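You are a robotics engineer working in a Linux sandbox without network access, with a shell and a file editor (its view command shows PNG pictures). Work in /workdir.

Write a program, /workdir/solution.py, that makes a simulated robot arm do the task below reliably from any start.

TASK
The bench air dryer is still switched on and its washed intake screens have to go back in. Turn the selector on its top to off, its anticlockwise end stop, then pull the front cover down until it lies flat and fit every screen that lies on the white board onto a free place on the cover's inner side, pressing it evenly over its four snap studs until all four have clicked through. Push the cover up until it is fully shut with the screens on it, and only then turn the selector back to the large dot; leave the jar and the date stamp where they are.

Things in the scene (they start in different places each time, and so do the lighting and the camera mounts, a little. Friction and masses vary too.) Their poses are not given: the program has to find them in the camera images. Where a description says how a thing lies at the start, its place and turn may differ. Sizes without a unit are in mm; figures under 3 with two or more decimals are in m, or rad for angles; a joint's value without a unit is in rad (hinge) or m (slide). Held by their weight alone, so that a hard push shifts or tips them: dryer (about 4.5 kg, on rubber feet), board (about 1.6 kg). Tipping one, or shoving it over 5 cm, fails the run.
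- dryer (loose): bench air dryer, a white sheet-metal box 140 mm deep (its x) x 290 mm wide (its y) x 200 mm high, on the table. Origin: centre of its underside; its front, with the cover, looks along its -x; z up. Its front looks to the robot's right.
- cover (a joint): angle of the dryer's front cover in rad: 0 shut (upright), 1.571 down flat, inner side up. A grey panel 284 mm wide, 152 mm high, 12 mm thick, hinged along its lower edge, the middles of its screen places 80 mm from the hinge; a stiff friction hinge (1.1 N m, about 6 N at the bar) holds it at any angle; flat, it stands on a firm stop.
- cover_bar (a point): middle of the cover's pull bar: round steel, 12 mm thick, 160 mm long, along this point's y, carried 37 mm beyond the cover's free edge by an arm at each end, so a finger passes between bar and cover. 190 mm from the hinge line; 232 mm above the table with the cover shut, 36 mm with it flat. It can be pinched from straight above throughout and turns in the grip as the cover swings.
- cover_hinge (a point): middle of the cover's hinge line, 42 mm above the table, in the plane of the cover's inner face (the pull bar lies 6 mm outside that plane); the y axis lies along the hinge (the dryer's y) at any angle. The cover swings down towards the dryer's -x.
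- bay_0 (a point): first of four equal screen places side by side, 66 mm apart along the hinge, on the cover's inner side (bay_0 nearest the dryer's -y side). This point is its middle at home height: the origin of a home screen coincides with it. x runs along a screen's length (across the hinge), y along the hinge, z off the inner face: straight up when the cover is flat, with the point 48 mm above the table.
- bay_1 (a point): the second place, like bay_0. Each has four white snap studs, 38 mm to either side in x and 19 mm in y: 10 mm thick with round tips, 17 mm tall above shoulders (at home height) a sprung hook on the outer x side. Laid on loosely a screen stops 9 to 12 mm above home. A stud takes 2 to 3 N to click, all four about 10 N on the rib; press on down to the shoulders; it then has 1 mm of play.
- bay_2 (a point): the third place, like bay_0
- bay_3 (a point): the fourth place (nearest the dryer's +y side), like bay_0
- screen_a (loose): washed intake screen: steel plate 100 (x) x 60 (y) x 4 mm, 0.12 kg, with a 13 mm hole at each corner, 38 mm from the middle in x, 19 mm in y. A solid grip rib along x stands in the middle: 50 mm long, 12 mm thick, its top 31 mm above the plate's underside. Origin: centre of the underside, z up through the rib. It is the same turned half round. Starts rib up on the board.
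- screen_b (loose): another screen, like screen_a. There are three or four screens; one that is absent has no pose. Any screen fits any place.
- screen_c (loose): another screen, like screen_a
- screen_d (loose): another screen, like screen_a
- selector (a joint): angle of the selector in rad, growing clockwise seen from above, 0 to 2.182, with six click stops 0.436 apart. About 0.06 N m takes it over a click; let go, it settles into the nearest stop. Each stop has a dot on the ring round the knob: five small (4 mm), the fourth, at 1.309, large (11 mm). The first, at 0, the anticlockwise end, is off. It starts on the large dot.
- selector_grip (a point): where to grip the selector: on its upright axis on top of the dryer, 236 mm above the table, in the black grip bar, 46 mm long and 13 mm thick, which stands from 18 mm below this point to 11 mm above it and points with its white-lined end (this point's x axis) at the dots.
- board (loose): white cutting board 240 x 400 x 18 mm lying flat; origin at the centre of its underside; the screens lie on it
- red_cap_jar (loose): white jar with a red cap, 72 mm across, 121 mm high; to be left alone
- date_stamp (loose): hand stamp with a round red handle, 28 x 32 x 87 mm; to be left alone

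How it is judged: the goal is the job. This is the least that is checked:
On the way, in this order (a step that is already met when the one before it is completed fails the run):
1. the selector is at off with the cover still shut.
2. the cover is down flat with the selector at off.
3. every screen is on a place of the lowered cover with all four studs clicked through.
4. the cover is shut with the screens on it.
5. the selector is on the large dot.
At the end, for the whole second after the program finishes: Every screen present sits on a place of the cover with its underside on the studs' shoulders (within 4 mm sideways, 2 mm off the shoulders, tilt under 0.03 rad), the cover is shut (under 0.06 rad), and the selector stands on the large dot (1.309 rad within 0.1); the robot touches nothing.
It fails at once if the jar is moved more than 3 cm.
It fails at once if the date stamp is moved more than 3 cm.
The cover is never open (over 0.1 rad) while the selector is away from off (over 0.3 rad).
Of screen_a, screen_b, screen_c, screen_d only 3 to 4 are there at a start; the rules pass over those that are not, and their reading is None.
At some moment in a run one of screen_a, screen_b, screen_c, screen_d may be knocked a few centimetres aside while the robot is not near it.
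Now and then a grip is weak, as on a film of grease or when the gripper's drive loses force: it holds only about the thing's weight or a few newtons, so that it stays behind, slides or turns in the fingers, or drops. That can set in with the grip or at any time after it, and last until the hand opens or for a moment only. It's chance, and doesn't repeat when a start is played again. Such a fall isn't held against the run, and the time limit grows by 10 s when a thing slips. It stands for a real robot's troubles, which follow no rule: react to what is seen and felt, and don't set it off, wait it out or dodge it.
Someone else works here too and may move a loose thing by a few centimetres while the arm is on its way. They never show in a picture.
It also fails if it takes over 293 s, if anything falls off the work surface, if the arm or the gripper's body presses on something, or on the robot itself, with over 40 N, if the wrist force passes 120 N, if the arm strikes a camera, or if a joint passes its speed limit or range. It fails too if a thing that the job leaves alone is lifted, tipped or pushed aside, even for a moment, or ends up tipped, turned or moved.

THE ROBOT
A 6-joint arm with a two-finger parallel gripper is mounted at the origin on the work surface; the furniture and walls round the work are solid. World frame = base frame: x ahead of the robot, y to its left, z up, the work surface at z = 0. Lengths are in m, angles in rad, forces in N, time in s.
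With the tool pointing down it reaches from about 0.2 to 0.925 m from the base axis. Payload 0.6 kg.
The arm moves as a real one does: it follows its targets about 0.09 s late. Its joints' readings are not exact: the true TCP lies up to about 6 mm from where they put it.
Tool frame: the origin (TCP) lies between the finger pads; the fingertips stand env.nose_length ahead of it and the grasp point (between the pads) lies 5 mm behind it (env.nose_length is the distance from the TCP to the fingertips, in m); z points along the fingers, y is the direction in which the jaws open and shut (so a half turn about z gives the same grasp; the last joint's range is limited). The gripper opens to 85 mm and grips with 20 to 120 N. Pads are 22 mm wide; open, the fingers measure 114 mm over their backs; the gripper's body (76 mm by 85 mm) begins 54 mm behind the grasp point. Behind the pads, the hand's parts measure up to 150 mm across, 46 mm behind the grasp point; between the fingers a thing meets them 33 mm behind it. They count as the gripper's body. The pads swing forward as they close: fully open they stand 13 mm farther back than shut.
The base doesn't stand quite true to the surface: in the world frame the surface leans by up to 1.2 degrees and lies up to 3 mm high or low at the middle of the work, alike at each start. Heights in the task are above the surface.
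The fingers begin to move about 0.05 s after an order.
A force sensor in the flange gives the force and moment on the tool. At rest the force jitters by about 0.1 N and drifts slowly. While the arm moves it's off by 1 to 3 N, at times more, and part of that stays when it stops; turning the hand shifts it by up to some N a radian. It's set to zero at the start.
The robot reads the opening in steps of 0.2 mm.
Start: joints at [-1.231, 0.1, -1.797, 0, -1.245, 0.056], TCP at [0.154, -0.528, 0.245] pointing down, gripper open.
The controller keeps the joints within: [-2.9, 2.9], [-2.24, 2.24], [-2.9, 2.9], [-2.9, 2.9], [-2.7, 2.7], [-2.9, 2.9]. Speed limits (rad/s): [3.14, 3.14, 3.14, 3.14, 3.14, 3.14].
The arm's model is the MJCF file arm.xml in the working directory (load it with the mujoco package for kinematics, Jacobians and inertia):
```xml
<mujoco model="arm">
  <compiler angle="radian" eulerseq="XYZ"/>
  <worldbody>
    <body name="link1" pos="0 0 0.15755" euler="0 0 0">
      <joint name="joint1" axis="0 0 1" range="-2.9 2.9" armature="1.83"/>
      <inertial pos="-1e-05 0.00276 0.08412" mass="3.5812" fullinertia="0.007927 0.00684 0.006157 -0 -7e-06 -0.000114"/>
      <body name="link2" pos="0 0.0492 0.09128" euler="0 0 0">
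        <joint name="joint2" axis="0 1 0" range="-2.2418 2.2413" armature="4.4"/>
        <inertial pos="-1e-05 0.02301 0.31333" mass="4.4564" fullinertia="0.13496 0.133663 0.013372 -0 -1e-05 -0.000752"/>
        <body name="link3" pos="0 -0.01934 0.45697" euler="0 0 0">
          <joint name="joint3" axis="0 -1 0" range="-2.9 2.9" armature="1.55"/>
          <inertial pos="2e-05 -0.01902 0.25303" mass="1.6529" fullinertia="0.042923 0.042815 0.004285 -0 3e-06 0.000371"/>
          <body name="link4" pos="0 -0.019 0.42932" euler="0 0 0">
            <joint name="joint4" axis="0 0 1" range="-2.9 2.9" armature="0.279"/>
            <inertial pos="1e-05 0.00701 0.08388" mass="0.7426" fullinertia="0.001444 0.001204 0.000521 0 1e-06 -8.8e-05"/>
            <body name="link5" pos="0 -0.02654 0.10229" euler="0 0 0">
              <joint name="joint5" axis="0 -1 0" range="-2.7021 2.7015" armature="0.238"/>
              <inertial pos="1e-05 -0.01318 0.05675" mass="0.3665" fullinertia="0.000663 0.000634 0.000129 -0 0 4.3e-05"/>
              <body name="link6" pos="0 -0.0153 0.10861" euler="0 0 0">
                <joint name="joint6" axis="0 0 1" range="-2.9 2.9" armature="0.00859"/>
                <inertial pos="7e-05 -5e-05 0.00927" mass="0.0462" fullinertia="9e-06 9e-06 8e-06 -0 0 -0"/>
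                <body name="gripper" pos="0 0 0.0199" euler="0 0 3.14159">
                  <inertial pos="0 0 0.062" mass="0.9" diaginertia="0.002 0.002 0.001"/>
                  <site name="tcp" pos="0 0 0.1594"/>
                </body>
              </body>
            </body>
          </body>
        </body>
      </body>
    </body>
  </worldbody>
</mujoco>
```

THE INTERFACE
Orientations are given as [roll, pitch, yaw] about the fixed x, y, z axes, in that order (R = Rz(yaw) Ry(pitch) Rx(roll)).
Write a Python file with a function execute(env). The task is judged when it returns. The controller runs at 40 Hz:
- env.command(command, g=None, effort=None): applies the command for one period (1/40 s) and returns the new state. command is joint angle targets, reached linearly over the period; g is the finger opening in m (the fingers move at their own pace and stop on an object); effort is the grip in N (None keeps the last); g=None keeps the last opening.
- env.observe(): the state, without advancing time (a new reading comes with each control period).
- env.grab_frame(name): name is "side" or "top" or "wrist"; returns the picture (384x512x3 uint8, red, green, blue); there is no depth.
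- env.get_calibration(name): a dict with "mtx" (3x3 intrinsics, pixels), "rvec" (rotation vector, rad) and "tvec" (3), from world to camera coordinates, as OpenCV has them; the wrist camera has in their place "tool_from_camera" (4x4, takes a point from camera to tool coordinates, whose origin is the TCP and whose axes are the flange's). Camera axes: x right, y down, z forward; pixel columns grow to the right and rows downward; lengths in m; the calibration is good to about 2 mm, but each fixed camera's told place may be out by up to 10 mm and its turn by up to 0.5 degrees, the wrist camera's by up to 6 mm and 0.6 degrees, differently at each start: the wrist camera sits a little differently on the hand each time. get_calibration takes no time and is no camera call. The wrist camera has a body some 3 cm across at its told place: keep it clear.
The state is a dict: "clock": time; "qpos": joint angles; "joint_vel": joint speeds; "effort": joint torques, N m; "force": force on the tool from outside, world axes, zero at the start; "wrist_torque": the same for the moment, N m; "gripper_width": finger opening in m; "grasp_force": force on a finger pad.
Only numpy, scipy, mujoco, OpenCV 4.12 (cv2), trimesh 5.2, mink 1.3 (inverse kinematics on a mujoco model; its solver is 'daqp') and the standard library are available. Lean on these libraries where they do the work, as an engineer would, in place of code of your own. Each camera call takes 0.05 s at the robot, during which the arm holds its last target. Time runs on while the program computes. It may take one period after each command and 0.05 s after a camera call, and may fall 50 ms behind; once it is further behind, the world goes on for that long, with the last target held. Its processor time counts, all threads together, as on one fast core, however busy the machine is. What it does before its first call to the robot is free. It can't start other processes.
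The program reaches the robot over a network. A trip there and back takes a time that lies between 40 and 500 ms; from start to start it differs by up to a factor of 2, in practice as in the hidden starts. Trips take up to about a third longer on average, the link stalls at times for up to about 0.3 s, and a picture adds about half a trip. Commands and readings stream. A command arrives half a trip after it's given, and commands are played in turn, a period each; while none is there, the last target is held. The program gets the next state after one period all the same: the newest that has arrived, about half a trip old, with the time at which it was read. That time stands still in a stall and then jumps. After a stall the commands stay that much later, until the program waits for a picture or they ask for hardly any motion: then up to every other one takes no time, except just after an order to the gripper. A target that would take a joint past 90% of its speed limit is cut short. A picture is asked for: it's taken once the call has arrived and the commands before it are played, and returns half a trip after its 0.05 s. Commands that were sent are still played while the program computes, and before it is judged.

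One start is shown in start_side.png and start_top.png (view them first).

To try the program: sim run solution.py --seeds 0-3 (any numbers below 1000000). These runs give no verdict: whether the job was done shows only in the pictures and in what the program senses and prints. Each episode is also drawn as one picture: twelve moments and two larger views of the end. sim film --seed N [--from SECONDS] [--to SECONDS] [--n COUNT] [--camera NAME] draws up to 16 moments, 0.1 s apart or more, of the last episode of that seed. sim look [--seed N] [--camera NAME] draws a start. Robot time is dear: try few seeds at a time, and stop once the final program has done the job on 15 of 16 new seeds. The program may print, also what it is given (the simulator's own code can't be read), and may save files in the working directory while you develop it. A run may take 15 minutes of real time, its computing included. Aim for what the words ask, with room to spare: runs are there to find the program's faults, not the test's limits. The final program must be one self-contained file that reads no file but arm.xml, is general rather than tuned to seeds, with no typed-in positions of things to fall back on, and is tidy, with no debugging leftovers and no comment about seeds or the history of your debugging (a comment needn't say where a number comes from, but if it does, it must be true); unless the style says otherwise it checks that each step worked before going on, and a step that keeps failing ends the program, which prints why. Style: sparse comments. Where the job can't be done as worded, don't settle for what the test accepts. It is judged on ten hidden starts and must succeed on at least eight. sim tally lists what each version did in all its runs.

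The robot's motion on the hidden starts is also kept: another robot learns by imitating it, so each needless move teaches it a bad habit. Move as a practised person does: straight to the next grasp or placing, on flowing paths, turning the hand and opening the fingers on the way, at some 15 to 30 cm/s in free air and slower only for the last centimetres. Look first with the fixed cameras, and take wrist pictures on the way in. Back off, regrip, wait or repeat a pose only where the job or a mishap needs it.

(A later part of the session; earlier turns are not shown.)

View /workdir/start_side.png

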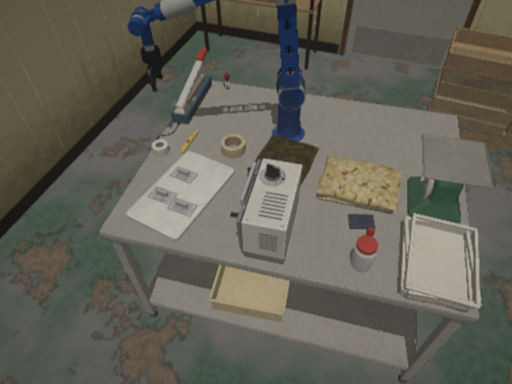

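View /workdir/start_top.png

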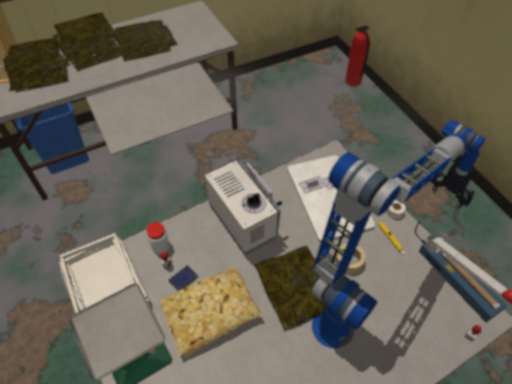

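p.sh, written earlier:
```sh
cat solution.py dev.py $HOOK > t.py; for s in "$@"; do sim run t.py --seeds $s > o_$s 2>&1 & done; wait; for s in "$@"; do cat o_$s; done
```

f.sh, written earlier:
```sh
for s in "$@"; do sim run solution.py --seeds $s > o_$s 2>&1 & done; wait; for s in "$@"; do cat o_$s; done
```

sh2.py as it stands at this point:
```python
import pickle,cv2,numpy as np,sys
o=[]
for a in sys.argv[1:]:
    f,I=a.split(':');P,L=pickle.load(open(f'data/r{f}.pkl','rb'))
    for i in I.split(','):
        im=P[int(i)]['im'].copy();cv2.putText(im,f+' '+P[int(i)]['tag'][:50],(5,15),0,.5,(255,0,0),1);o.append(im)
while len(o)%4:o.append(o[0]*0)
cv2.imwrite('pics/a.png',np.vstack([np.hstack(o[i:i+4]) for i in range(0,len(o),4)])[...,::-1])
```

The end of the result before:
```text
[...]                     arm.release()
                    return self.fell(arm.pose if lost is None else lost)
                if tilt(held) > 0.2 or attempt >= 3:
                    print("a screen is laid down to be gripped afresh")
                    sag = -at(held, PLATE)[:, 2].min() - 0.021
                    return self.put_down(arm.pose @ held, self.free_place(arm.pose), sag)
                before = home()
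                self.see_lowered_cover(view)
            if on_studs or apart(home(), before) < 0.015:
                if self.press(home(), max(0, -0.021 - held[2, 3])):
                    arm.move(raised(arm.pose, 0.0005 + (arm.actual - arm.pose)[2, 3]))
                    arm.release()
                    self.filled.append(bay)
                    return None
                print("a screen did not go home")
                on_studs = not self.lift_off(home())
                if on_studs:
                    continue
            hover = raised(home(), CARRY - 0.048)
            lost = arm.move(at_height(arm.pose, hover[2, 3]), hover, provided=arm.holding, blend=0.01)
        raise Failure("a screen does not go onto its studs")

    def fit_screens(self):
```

```bash
cd /workdir && cat > hook3.py <<'E'

_pr=Job.press;_n=[0]
def _press(self,home,slack=0):
    _n[0]+=1
    if _n[0] in (2,3,4): home=home@frame(*[(0.004,0,0),(0,0.005,0),(-0.003,-0.003,0)][_n[0]-2])
    r=_pr(self,home,slack);print('  %.1f press'%self.arm.state['clock'],r,self.force().round(1),round((self.arm.actual-home)[2,3]*1e3,1));return r
Job.press=_press
E
HOOK=hook3.py sh p.sh 105
```

```text
seed 105: ran (59.35 s, 2.71 s of it while the program computed)
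  peaks (forces smoothed over 0.04 s; joint_speed as a share of its limit): {'wrist_N': 26.35, 'joint_speed': 0.51}; upsets: ['dryer was moved 29 mm at 21.7 s', 'screen_b knocked at 25.3 s']
  printed:
    id 6421
      25.0 press True [-2.8 -0.7 16.9] 0.2
      32.8 press False [-1.4  4.9 11. ] 15.4
    a screen did not go home
      35.5 press True [-14.5  -6.4  23.1] -0.6
      45.2 press True [-4.8 -4.7 18. ] 0.7
    done: the screens are in, the cover is shut, the selector is on the large dot
seed 105 drawn, picture: /workdir/pics/film_53_105.png
1 run
```

```bash
cd /workdir && cat > hook3.py <<'E'

_pr=Job.press;_n=[0]
def _press(self,home,slack=0):
    _n[0]+=1
    if _n[0] in (2,3,4):
        self.arm.move(raised(home,0.02));self.arm.settle();return False
    r=_pr(self,home,slack);print('  %.1f press'%self.arm.state['clock'],r,self.force().round(1),round((self.arm.actual-home)[2,3]*1e3,1));return r
Job.press=_press
E
HOOK=hook3.py sh p.sh 104
```

```text
seed 104: ran (61.33 s, 3.02 s of it while the program computed)
  peaks (forces smoothed over 0.04 s; joint_speed as a share of its limit): {'wrist_N': 18.09, 'joint_speed': 0.51}; upsets: ['screen_b knocked at 26.6 s']
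  printed:
    id 2319
      21.9 press True [-4.4  0.4 18.5] 0.0
    a screen did not go home
    a screen did not go home
    a screen did not go home
    a screen is laid down to be gripped afresh
      39.5 press True [-4.7  0.4 19.6] 0.2
      47.6 press True [-4.3 -0.4 17.4] 0.7
    done: the screens are in, the cover is shut, the selector is on the large dot
seed 104 drawn, picture: /workdir/pics/film_54_104.png
1 run
```

```bash
cd /workdir && cat > ends.sh <<'E'
# contact sheet: start, end, pre-closing wrist views, final wrist view
for s in "$@"; do T=$(sed -n 's/.*ran (\([0-9.]*\) s.*/\1/p' o_$s); sim film --seed $s --camera wrist --from $(python -c "print($T-13.4)") --to $(python -c "print($T-11.4)") --n 2 >/dev/null; done
python - "$@" <<'P'
import cv2,numpy as np,glob,sys,os
rows=[]
for s in sys.argv[1:]:
    n=lambda p:cv2.imread(max(glob.glob(p%s),key=os.path.getmtime))
    f,p=n('pics/film_*_%s.png'),n('pics/part_*_%s.png')
    r=lambda i:cv2.resize(i,(400,300),interpolation=cv2.INTER_AREA)
    w=p.shape[0]*4//3
    rows.append(np.hstack([r(f[450:675,900:]),r(p[:,:w]),r(p[:,w:2*w]),r(f[675:,:600])]))
cv2.imwrite('pics/a.png',np.vstack(rows))
P
E
sh f.sh 200 201 202 203; sh ends.sh 200 201 202 203
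```

View /workdir/pics/a.png

```text
seed 200: ran (55.53 s, 2.27 s of it while the program computed)
  peaks (forces smoothed over 0.04 s; joint_speed as a share of its limit): {'wrist_N': 20.17, 'joint_speed': 0.52}
  printed:
    done: the screens are in, the cover is shut, the selector is on the large dot
seed 200 drawn, picture: /workdir/pics/film_56_200.png
1 run
seed 201: ran (57.05 s, 2.85 s of it while the program computed)
  peaks (forces smoothed over 0.04 s; joint_speed as a share of its limit): {'wrist_N': 19.09, 'joint_speed': 0.52}; upsets: ['screen_b knocked at 9.4 s']
  printed:
    done: the screens are in, the cover is shut, the selector is on the large dot
seed 201 drawn, picture: /workdir/pics/film_55_201.png
1 run
seed 202: ran (53.12 s, 1.97 s of it while the program computed)
  peaks (forces smoothed over 0.04 s; joint_speed as a share of its limit): {'wrist_N': 17.73, 'joint_speed': 0.51}; upsets: ['screen_a knocked at 32.8 s']
  printed:
    done: the screens are in, the cover is shut, the selector is on the large dot
seed 202 drawn, picture: /workdir/pics/film_57_202.png
1 run
seed 203: ran (52.98 s, 2.45 s of it while the program computed)
  peaks (forces smoothed over 0.04 s; joint_speed as a share of its limit): {'wrist_N': 18.71, 'joint_speed': 0.52}; upsets: ['screen_d knocked at 12.7 s']
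  printed:
    done: the screens are in, the cover is shut, the selector is on the large dot
seed 203 drawn, picture: /workdir/pics/film_58_203.png
1 run
```

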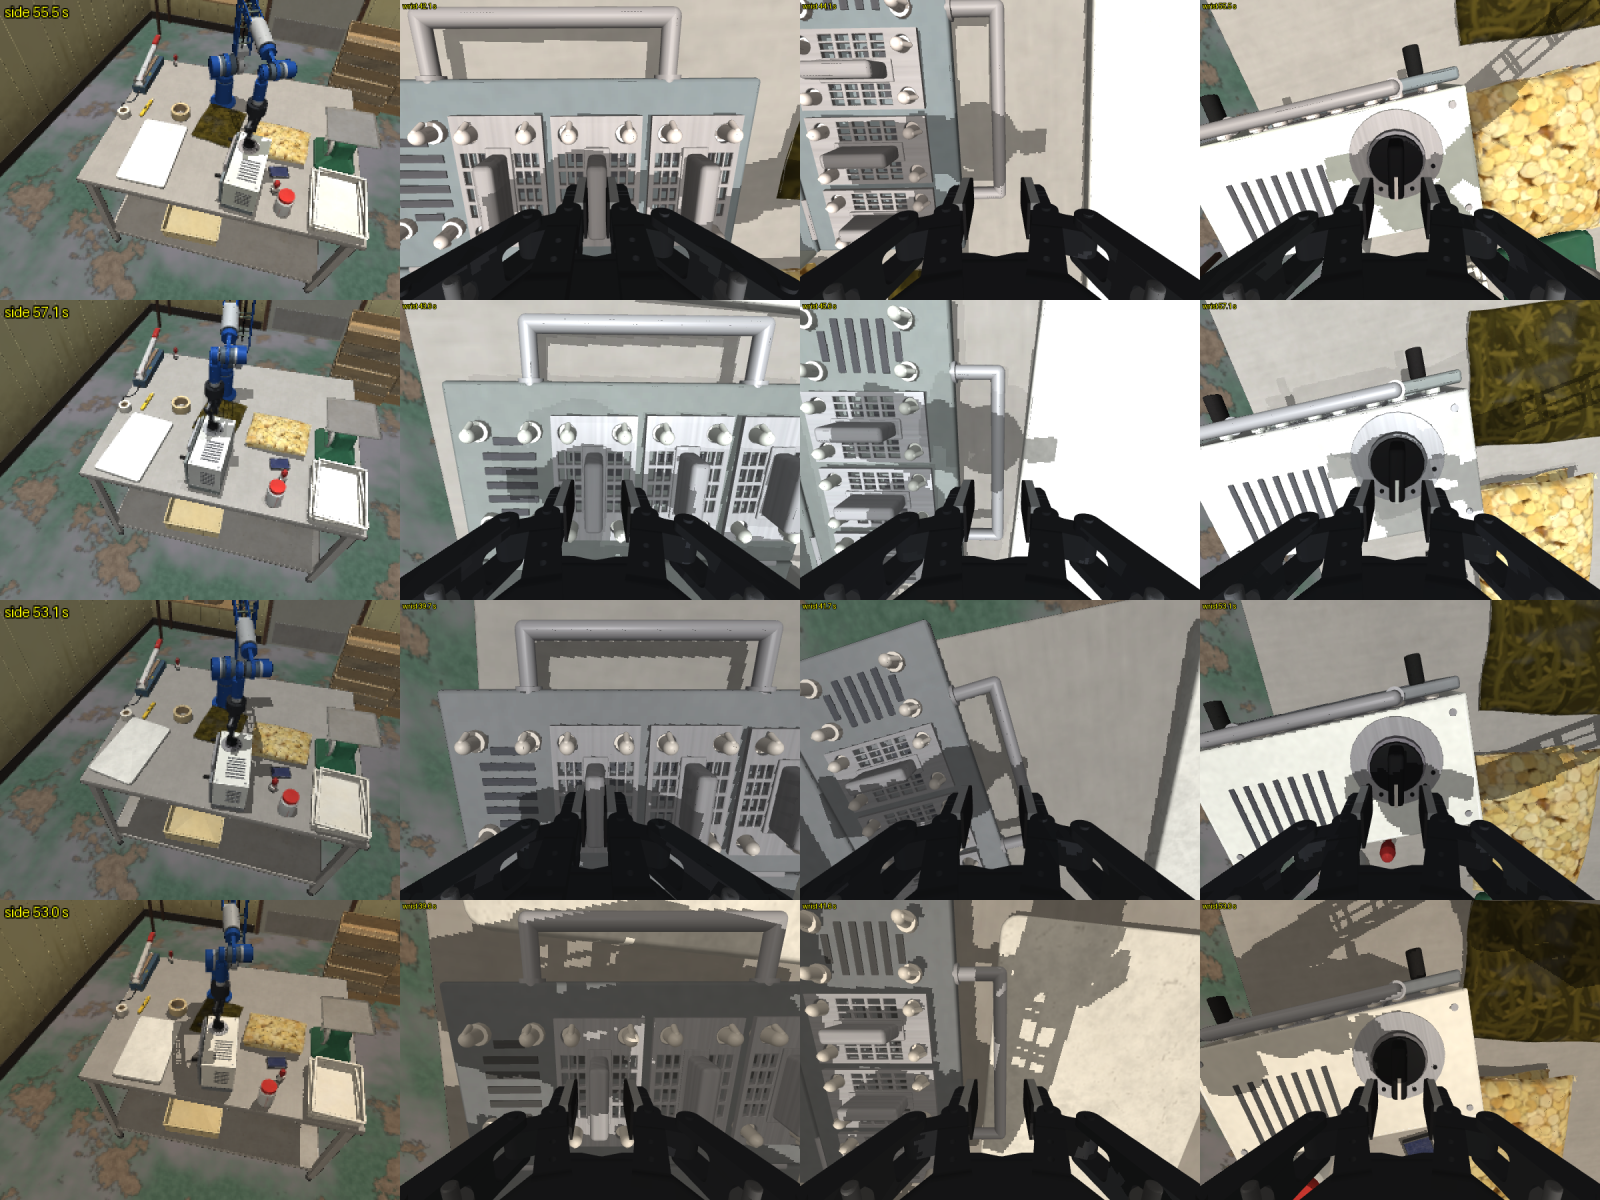

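```bash
cd /workdir && sh f.sh 204 205 206 207; sh ends.sh 204 205 206 207
```

View /workdir/pics/a.png

```text
seed 204: ran (56.2 s, 2.64 s of it while the program computed)
  peaks (forces smoothed over 0.04 s; joint_speed as a share of its limit): {'wrist_N': 25.53, 'joint_speed': 0.52}; upsets: ['screen_a knocked at 20.7 s']
  printed:
    done: the screens are in, the cover is shut, the selector is on the large dot
seed 204 drawn, picture: /workdir/pics/film_59_204.png
1 run
seed 205: ran (58.11 s, 2.87 s of it while the program computed)
  peaks (forces smoothed over 0.04 s; joint_speed as a share of its limit): {'wrist_N': 17.87, 'joint_speed': 0.53}; upsets: ['screen_a knocked at 11.7 s', 'dryer was moved 21 mm at 25.4 s']
  printed:
    done: the screens are in, the cover is shut, the selector is on the large dot
seed 205 drawn, picture: /workdir/pics/film_61_205.png
1 run
seed 206: ran (54.88 s, 2.64 s of it while the program computed)
  peaks (forces smoothed over 0.04 s; joint_speed as a share of its limit): {'wrist_N': 21.15, 'joint_speed': 0.52}; upsets: ['dryer was moved 22 mm at 21.1 s', 'screen_c knocked at 53.2 s']
  printed:
    a screen did not go home
    done: the screens are in, the cover is shut, the selector is on the large dot
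seed 206 drawn, picture: /workdir/pics/film_60_206.png
1 run
seed 207: ran (62.42 s, 2.4 s of it while the program computed)
  peaks (forces smoothed over 0.04 s; joint_speed as a share of its limit): {'wrist_N': 54.02, 'joint_speed': 0.51}; upsets: ['dryer was moved 16 mm at 6.1 s', 'screen_c knocked at 41.7 s']
  printed:
    the fingers missed their grip
    done: the screens are in, the cover is shut, the selector is on the large dot
seed 207 drawn, picture: /workdir/pics/film_62_207.png
1 run
```

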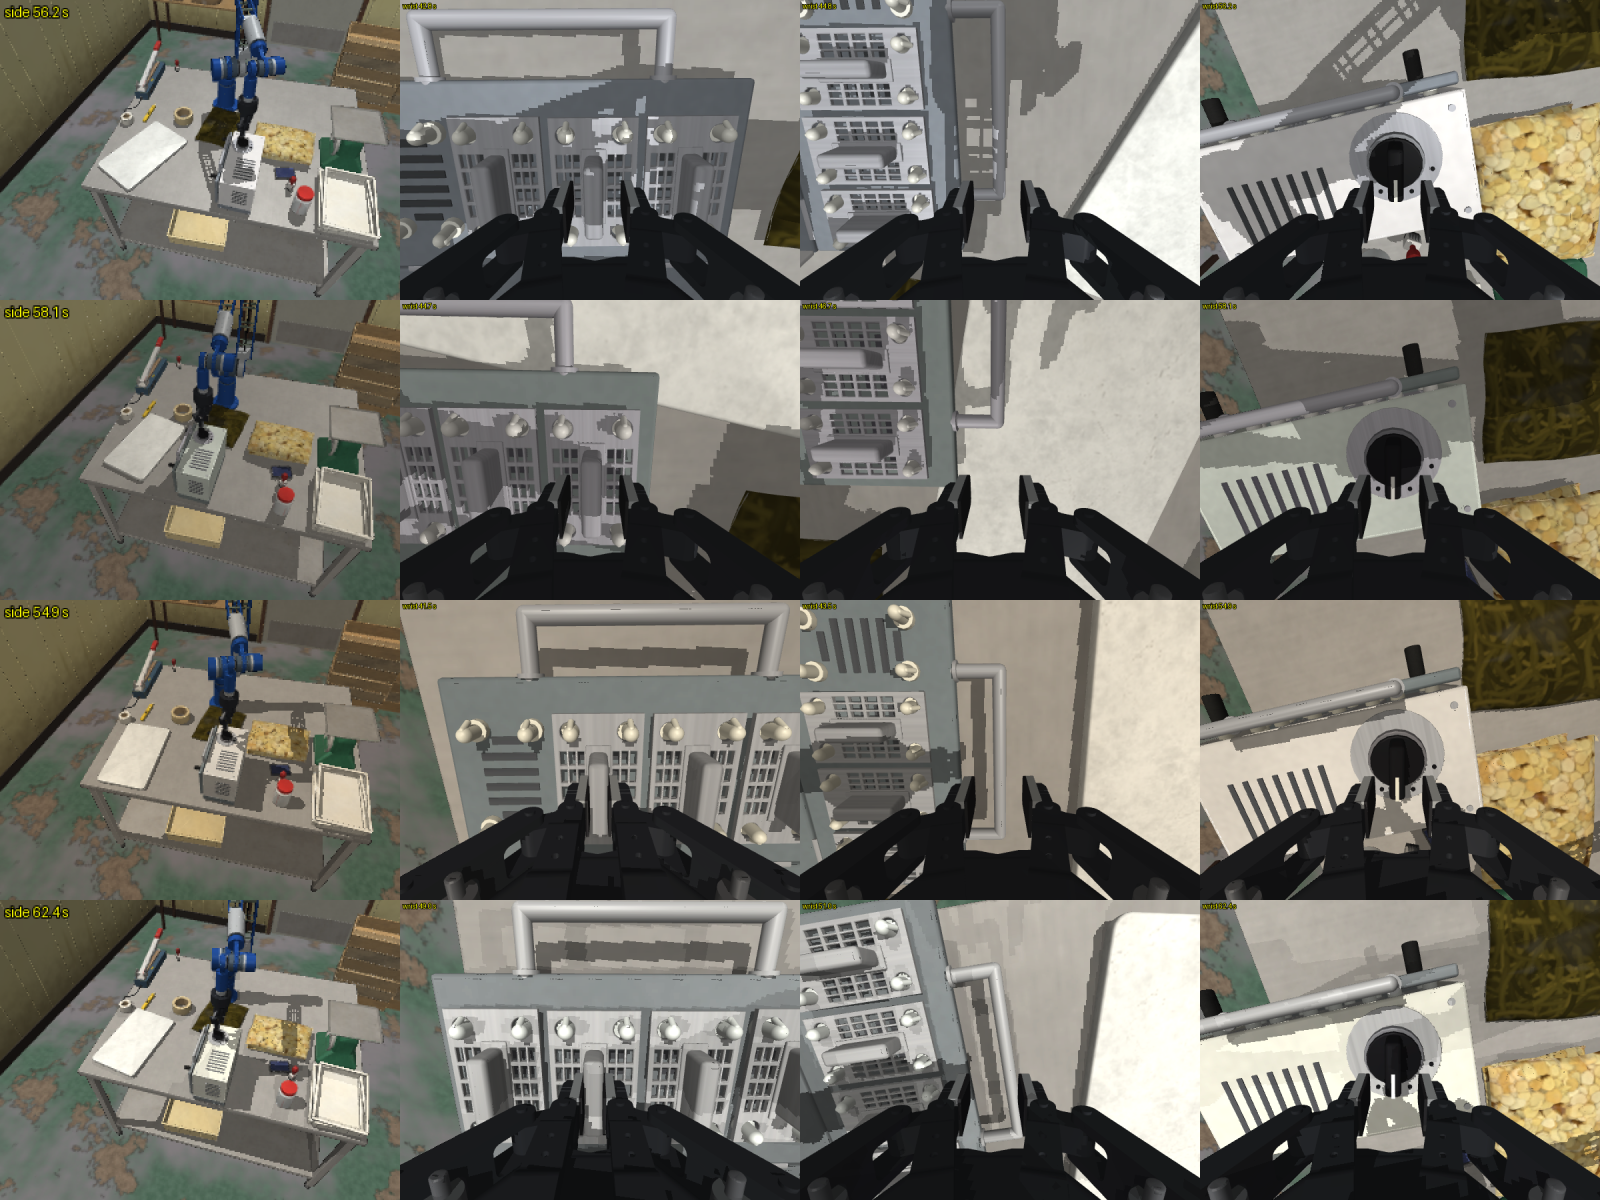

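```bash
cd /workdir && sh f.sh 208 209 210 211; sh ends.sh 208 209 210 211
```

View /workdir/pics/a.png

```text
seed 208: ran (64.62 s, 2.26 s of it while the program computed)
  peaks (forces smoothed over 0.04 s; joint_speed as a share of its limit): {'wrist_N': 17.8, 'joint_speed': 0.51}; upsets: ['screen_a knocked at 27.2 s']
  printed:
    done: the screens are in, the cover is shut, the selector is on the large dot
seed 208 drawn, picture: /workdir/pics/film_65_208.png
1 run
seed 209: ran (61.13 s, 2.64 s of it while the program computed)
  peaks (forces smoothed over 0.04 s; joint_speed as a share of its limit): {'wrist_N': 19.31, 'joint_speed': 0.52}
  printed:
    done: the screens are in, the cover is shut, the selector is on the large dot
seed 209 drawn, picture: /workdir/pics/film_63_209.png
1 run
seed 210: ran (63.2 s, 4.3 s of it while the program computed)
  peaks (forces smoothed over 0.04 s; joint_speed as a share of its limit): {'wrist_N': 18.02, 'joint_speed': 0.53}; upsets: ['dryer was moved 23 mm at 30.8 s', 'screen_b knocked at 36.7 s']
  printed:
    a screen slipped from the fingers
    done: the screens are in, the cover is shut, the selector is on the large dot
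seed 210 drawn, picture: /workdir/pics/film_64_210.png
1 run
seed 211: ran (58.84 s, 2.54 s of it while the program computed)
  peaks (forces smoothed over 0.04 s; joint_speed as a share of its limit): {'wrist_N': 19.96, 'joint_speed': 0.51}; upsets: ['dryer was moved 22 mm at 24.5 s', 'screen_c knocked at 29.6 s']
  printed:
    done: the screens are in, the cover is shut, the selector is on the large dot
seed 211 drawn, picture: /workdir/pics/film_66_211.png
1 run
```

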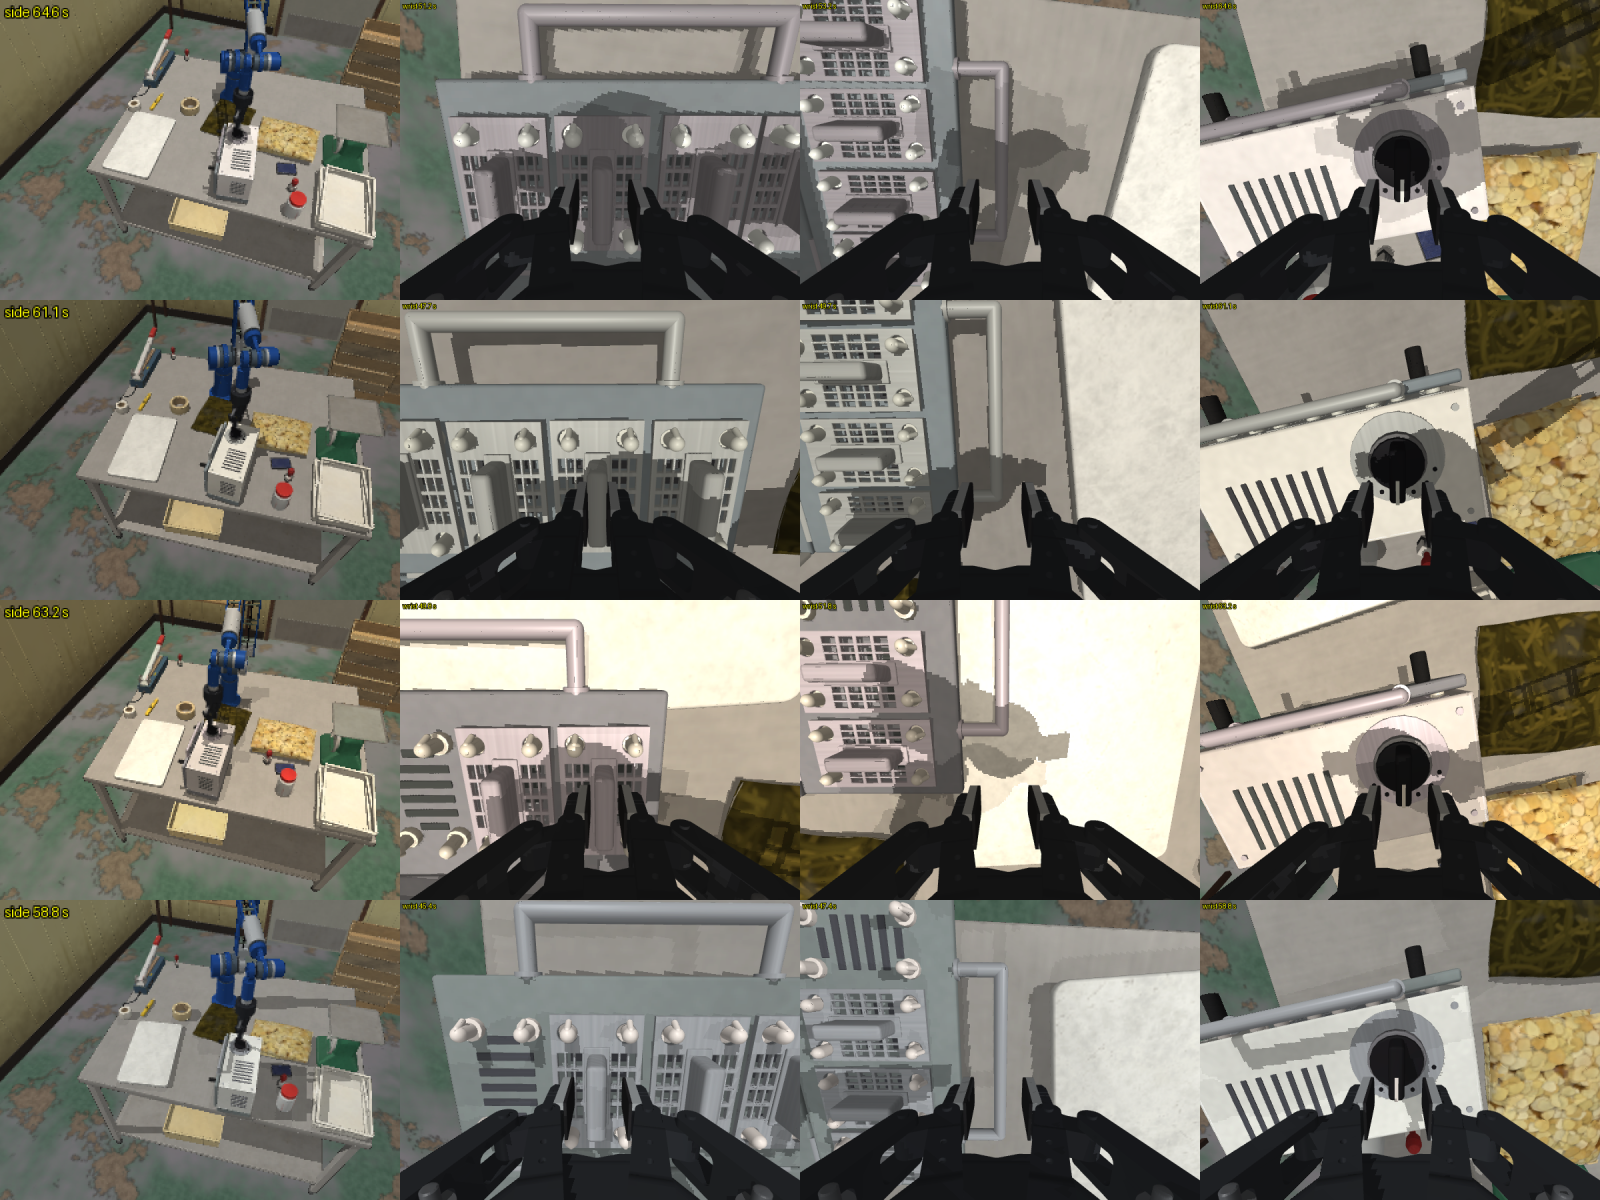

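```bash
cd /workdir && sh f.sh 212 213 214 215; sh ends.sh 212 213 214 215; sim tally | tail -6
```

View /workdir/pics/a.png

```text
seed 212: ran (53.9 s, 2.48 s of it while the program computed)
  peaks (forces smoothed over 0.04 s; joint_speed as a share of its limit): {'wrist_N': 19.29, 'joint_speed': 0.52}
  printed:
    a screen slipped from the fingers
    done: the screens are in, the cover is shut, the selector is on the large dot
seed 212 drawn, picture: /workdir/pics/film_69_212.png
1 run
seed 213: ran (58.23 s, 2.63 s of it while the program computed)
  peaks (forces smoothed over 0.04 s; joint_speed as a share of its limit): {'wrist_N': 19.73, 'joint_speed': 0.53}
  printed:
    done: the screens are in, the cover is shut, the selector is on the large dot
seed 213 drawn, picture: /workdir/pics/film_67_213.png
1 run
seed 214: ran (69.38 s, 2.67 s of it while the program computed)
  peaks (forces smoothed over 0.04 s; joint_speed as a share of its limit): {'wrist_N': 28.39, 'joint_speed': 0.52}; upsets: ['dryer was moved 24 mm at 7.2 s', 'screen_d knocked at 19.0 s']
  printed:
    done: the screens are in, the cover is shut, the selector is on the large dot
seed 214 drawn, picture: /workdir/pics/film_68_214.png
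1 run
seed 215: ran (55.6 s, 2.33 s of it while the program computed)
  peaks (forces smoothed over 0.04 s; joint_speed as a share of its limit): {'wrist_N': 61.27, 'joint_speed': 0.52}; upsets: ['dryer was moved 25 mm at 6.4 s']
  printed:
    the fingers missed their grip
    done: the screens are in, the cover is shut, the selector is on the large dot
seed 215 drawn, picture: /workdir/pics/film_70_215.png
1 run
version 13, t.py: 4 runs, on seeds 2,9,14,26; peak wrist force 19 N, highest fall 10 mm, largest shift of a thing to be left alone 0 mm
version 14, solution.py: 8 runs, on seeds 100-107; peak wrist force 70 N, highest fall 7 mm, largest shift of a thing to be left alone 0 mm
version 15, t.py: 1 runs, on seeds 105; peak wrist force 16 N, highest fall 0 mm, largest shift of a thing to be left alone 0 mm
version 16, t.py: 1 runs, on seeds 105; peak wrist force 26 N, highest fall 0 mm, largest shift of a thing to be left alone 0 mm
version 17, t.py: 1 runs, on seeds 104; peak wrist force 18 N, highest fall 0 mm, largest shift of a thing to be left alone 0 mm
version 18, solution.py as it stands: 16 runs, on seeds 200-215; peak wrist force 61 N, highest fall 0 mm, largest shift of a thing to be left alone 0 mm
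```

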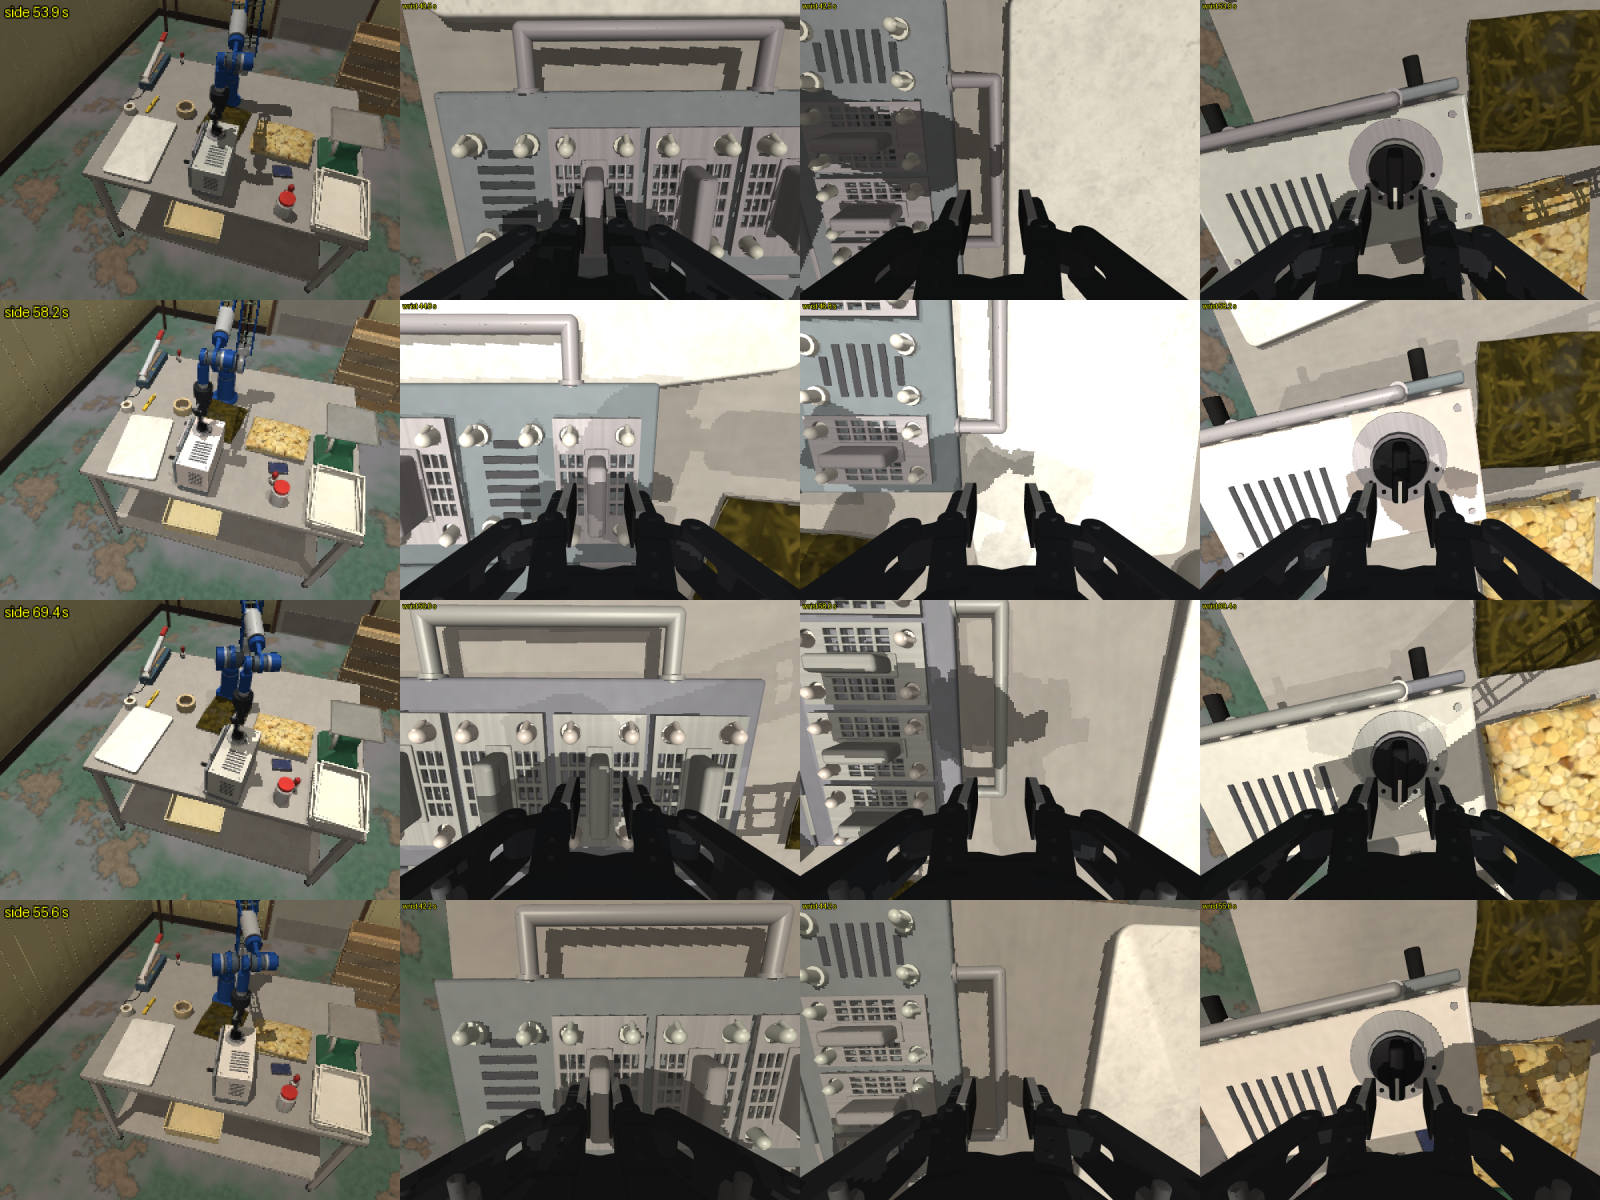

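```bash
cd /workdir && grep -niE "seed|dbg|debug|pickle|open\(|imwrite" solution.py; awk 'length>120' solution.py | wc -l; wc -l solution.py; sim tally | tail -1
```

```text
0
1019 solution.py
version 18, solution.py as it stands: 16 runs, on seeds 200-215; peak wrist force 61 N, highest fall 0 mm, largest shift of a thing to be left alone 0 mm
```

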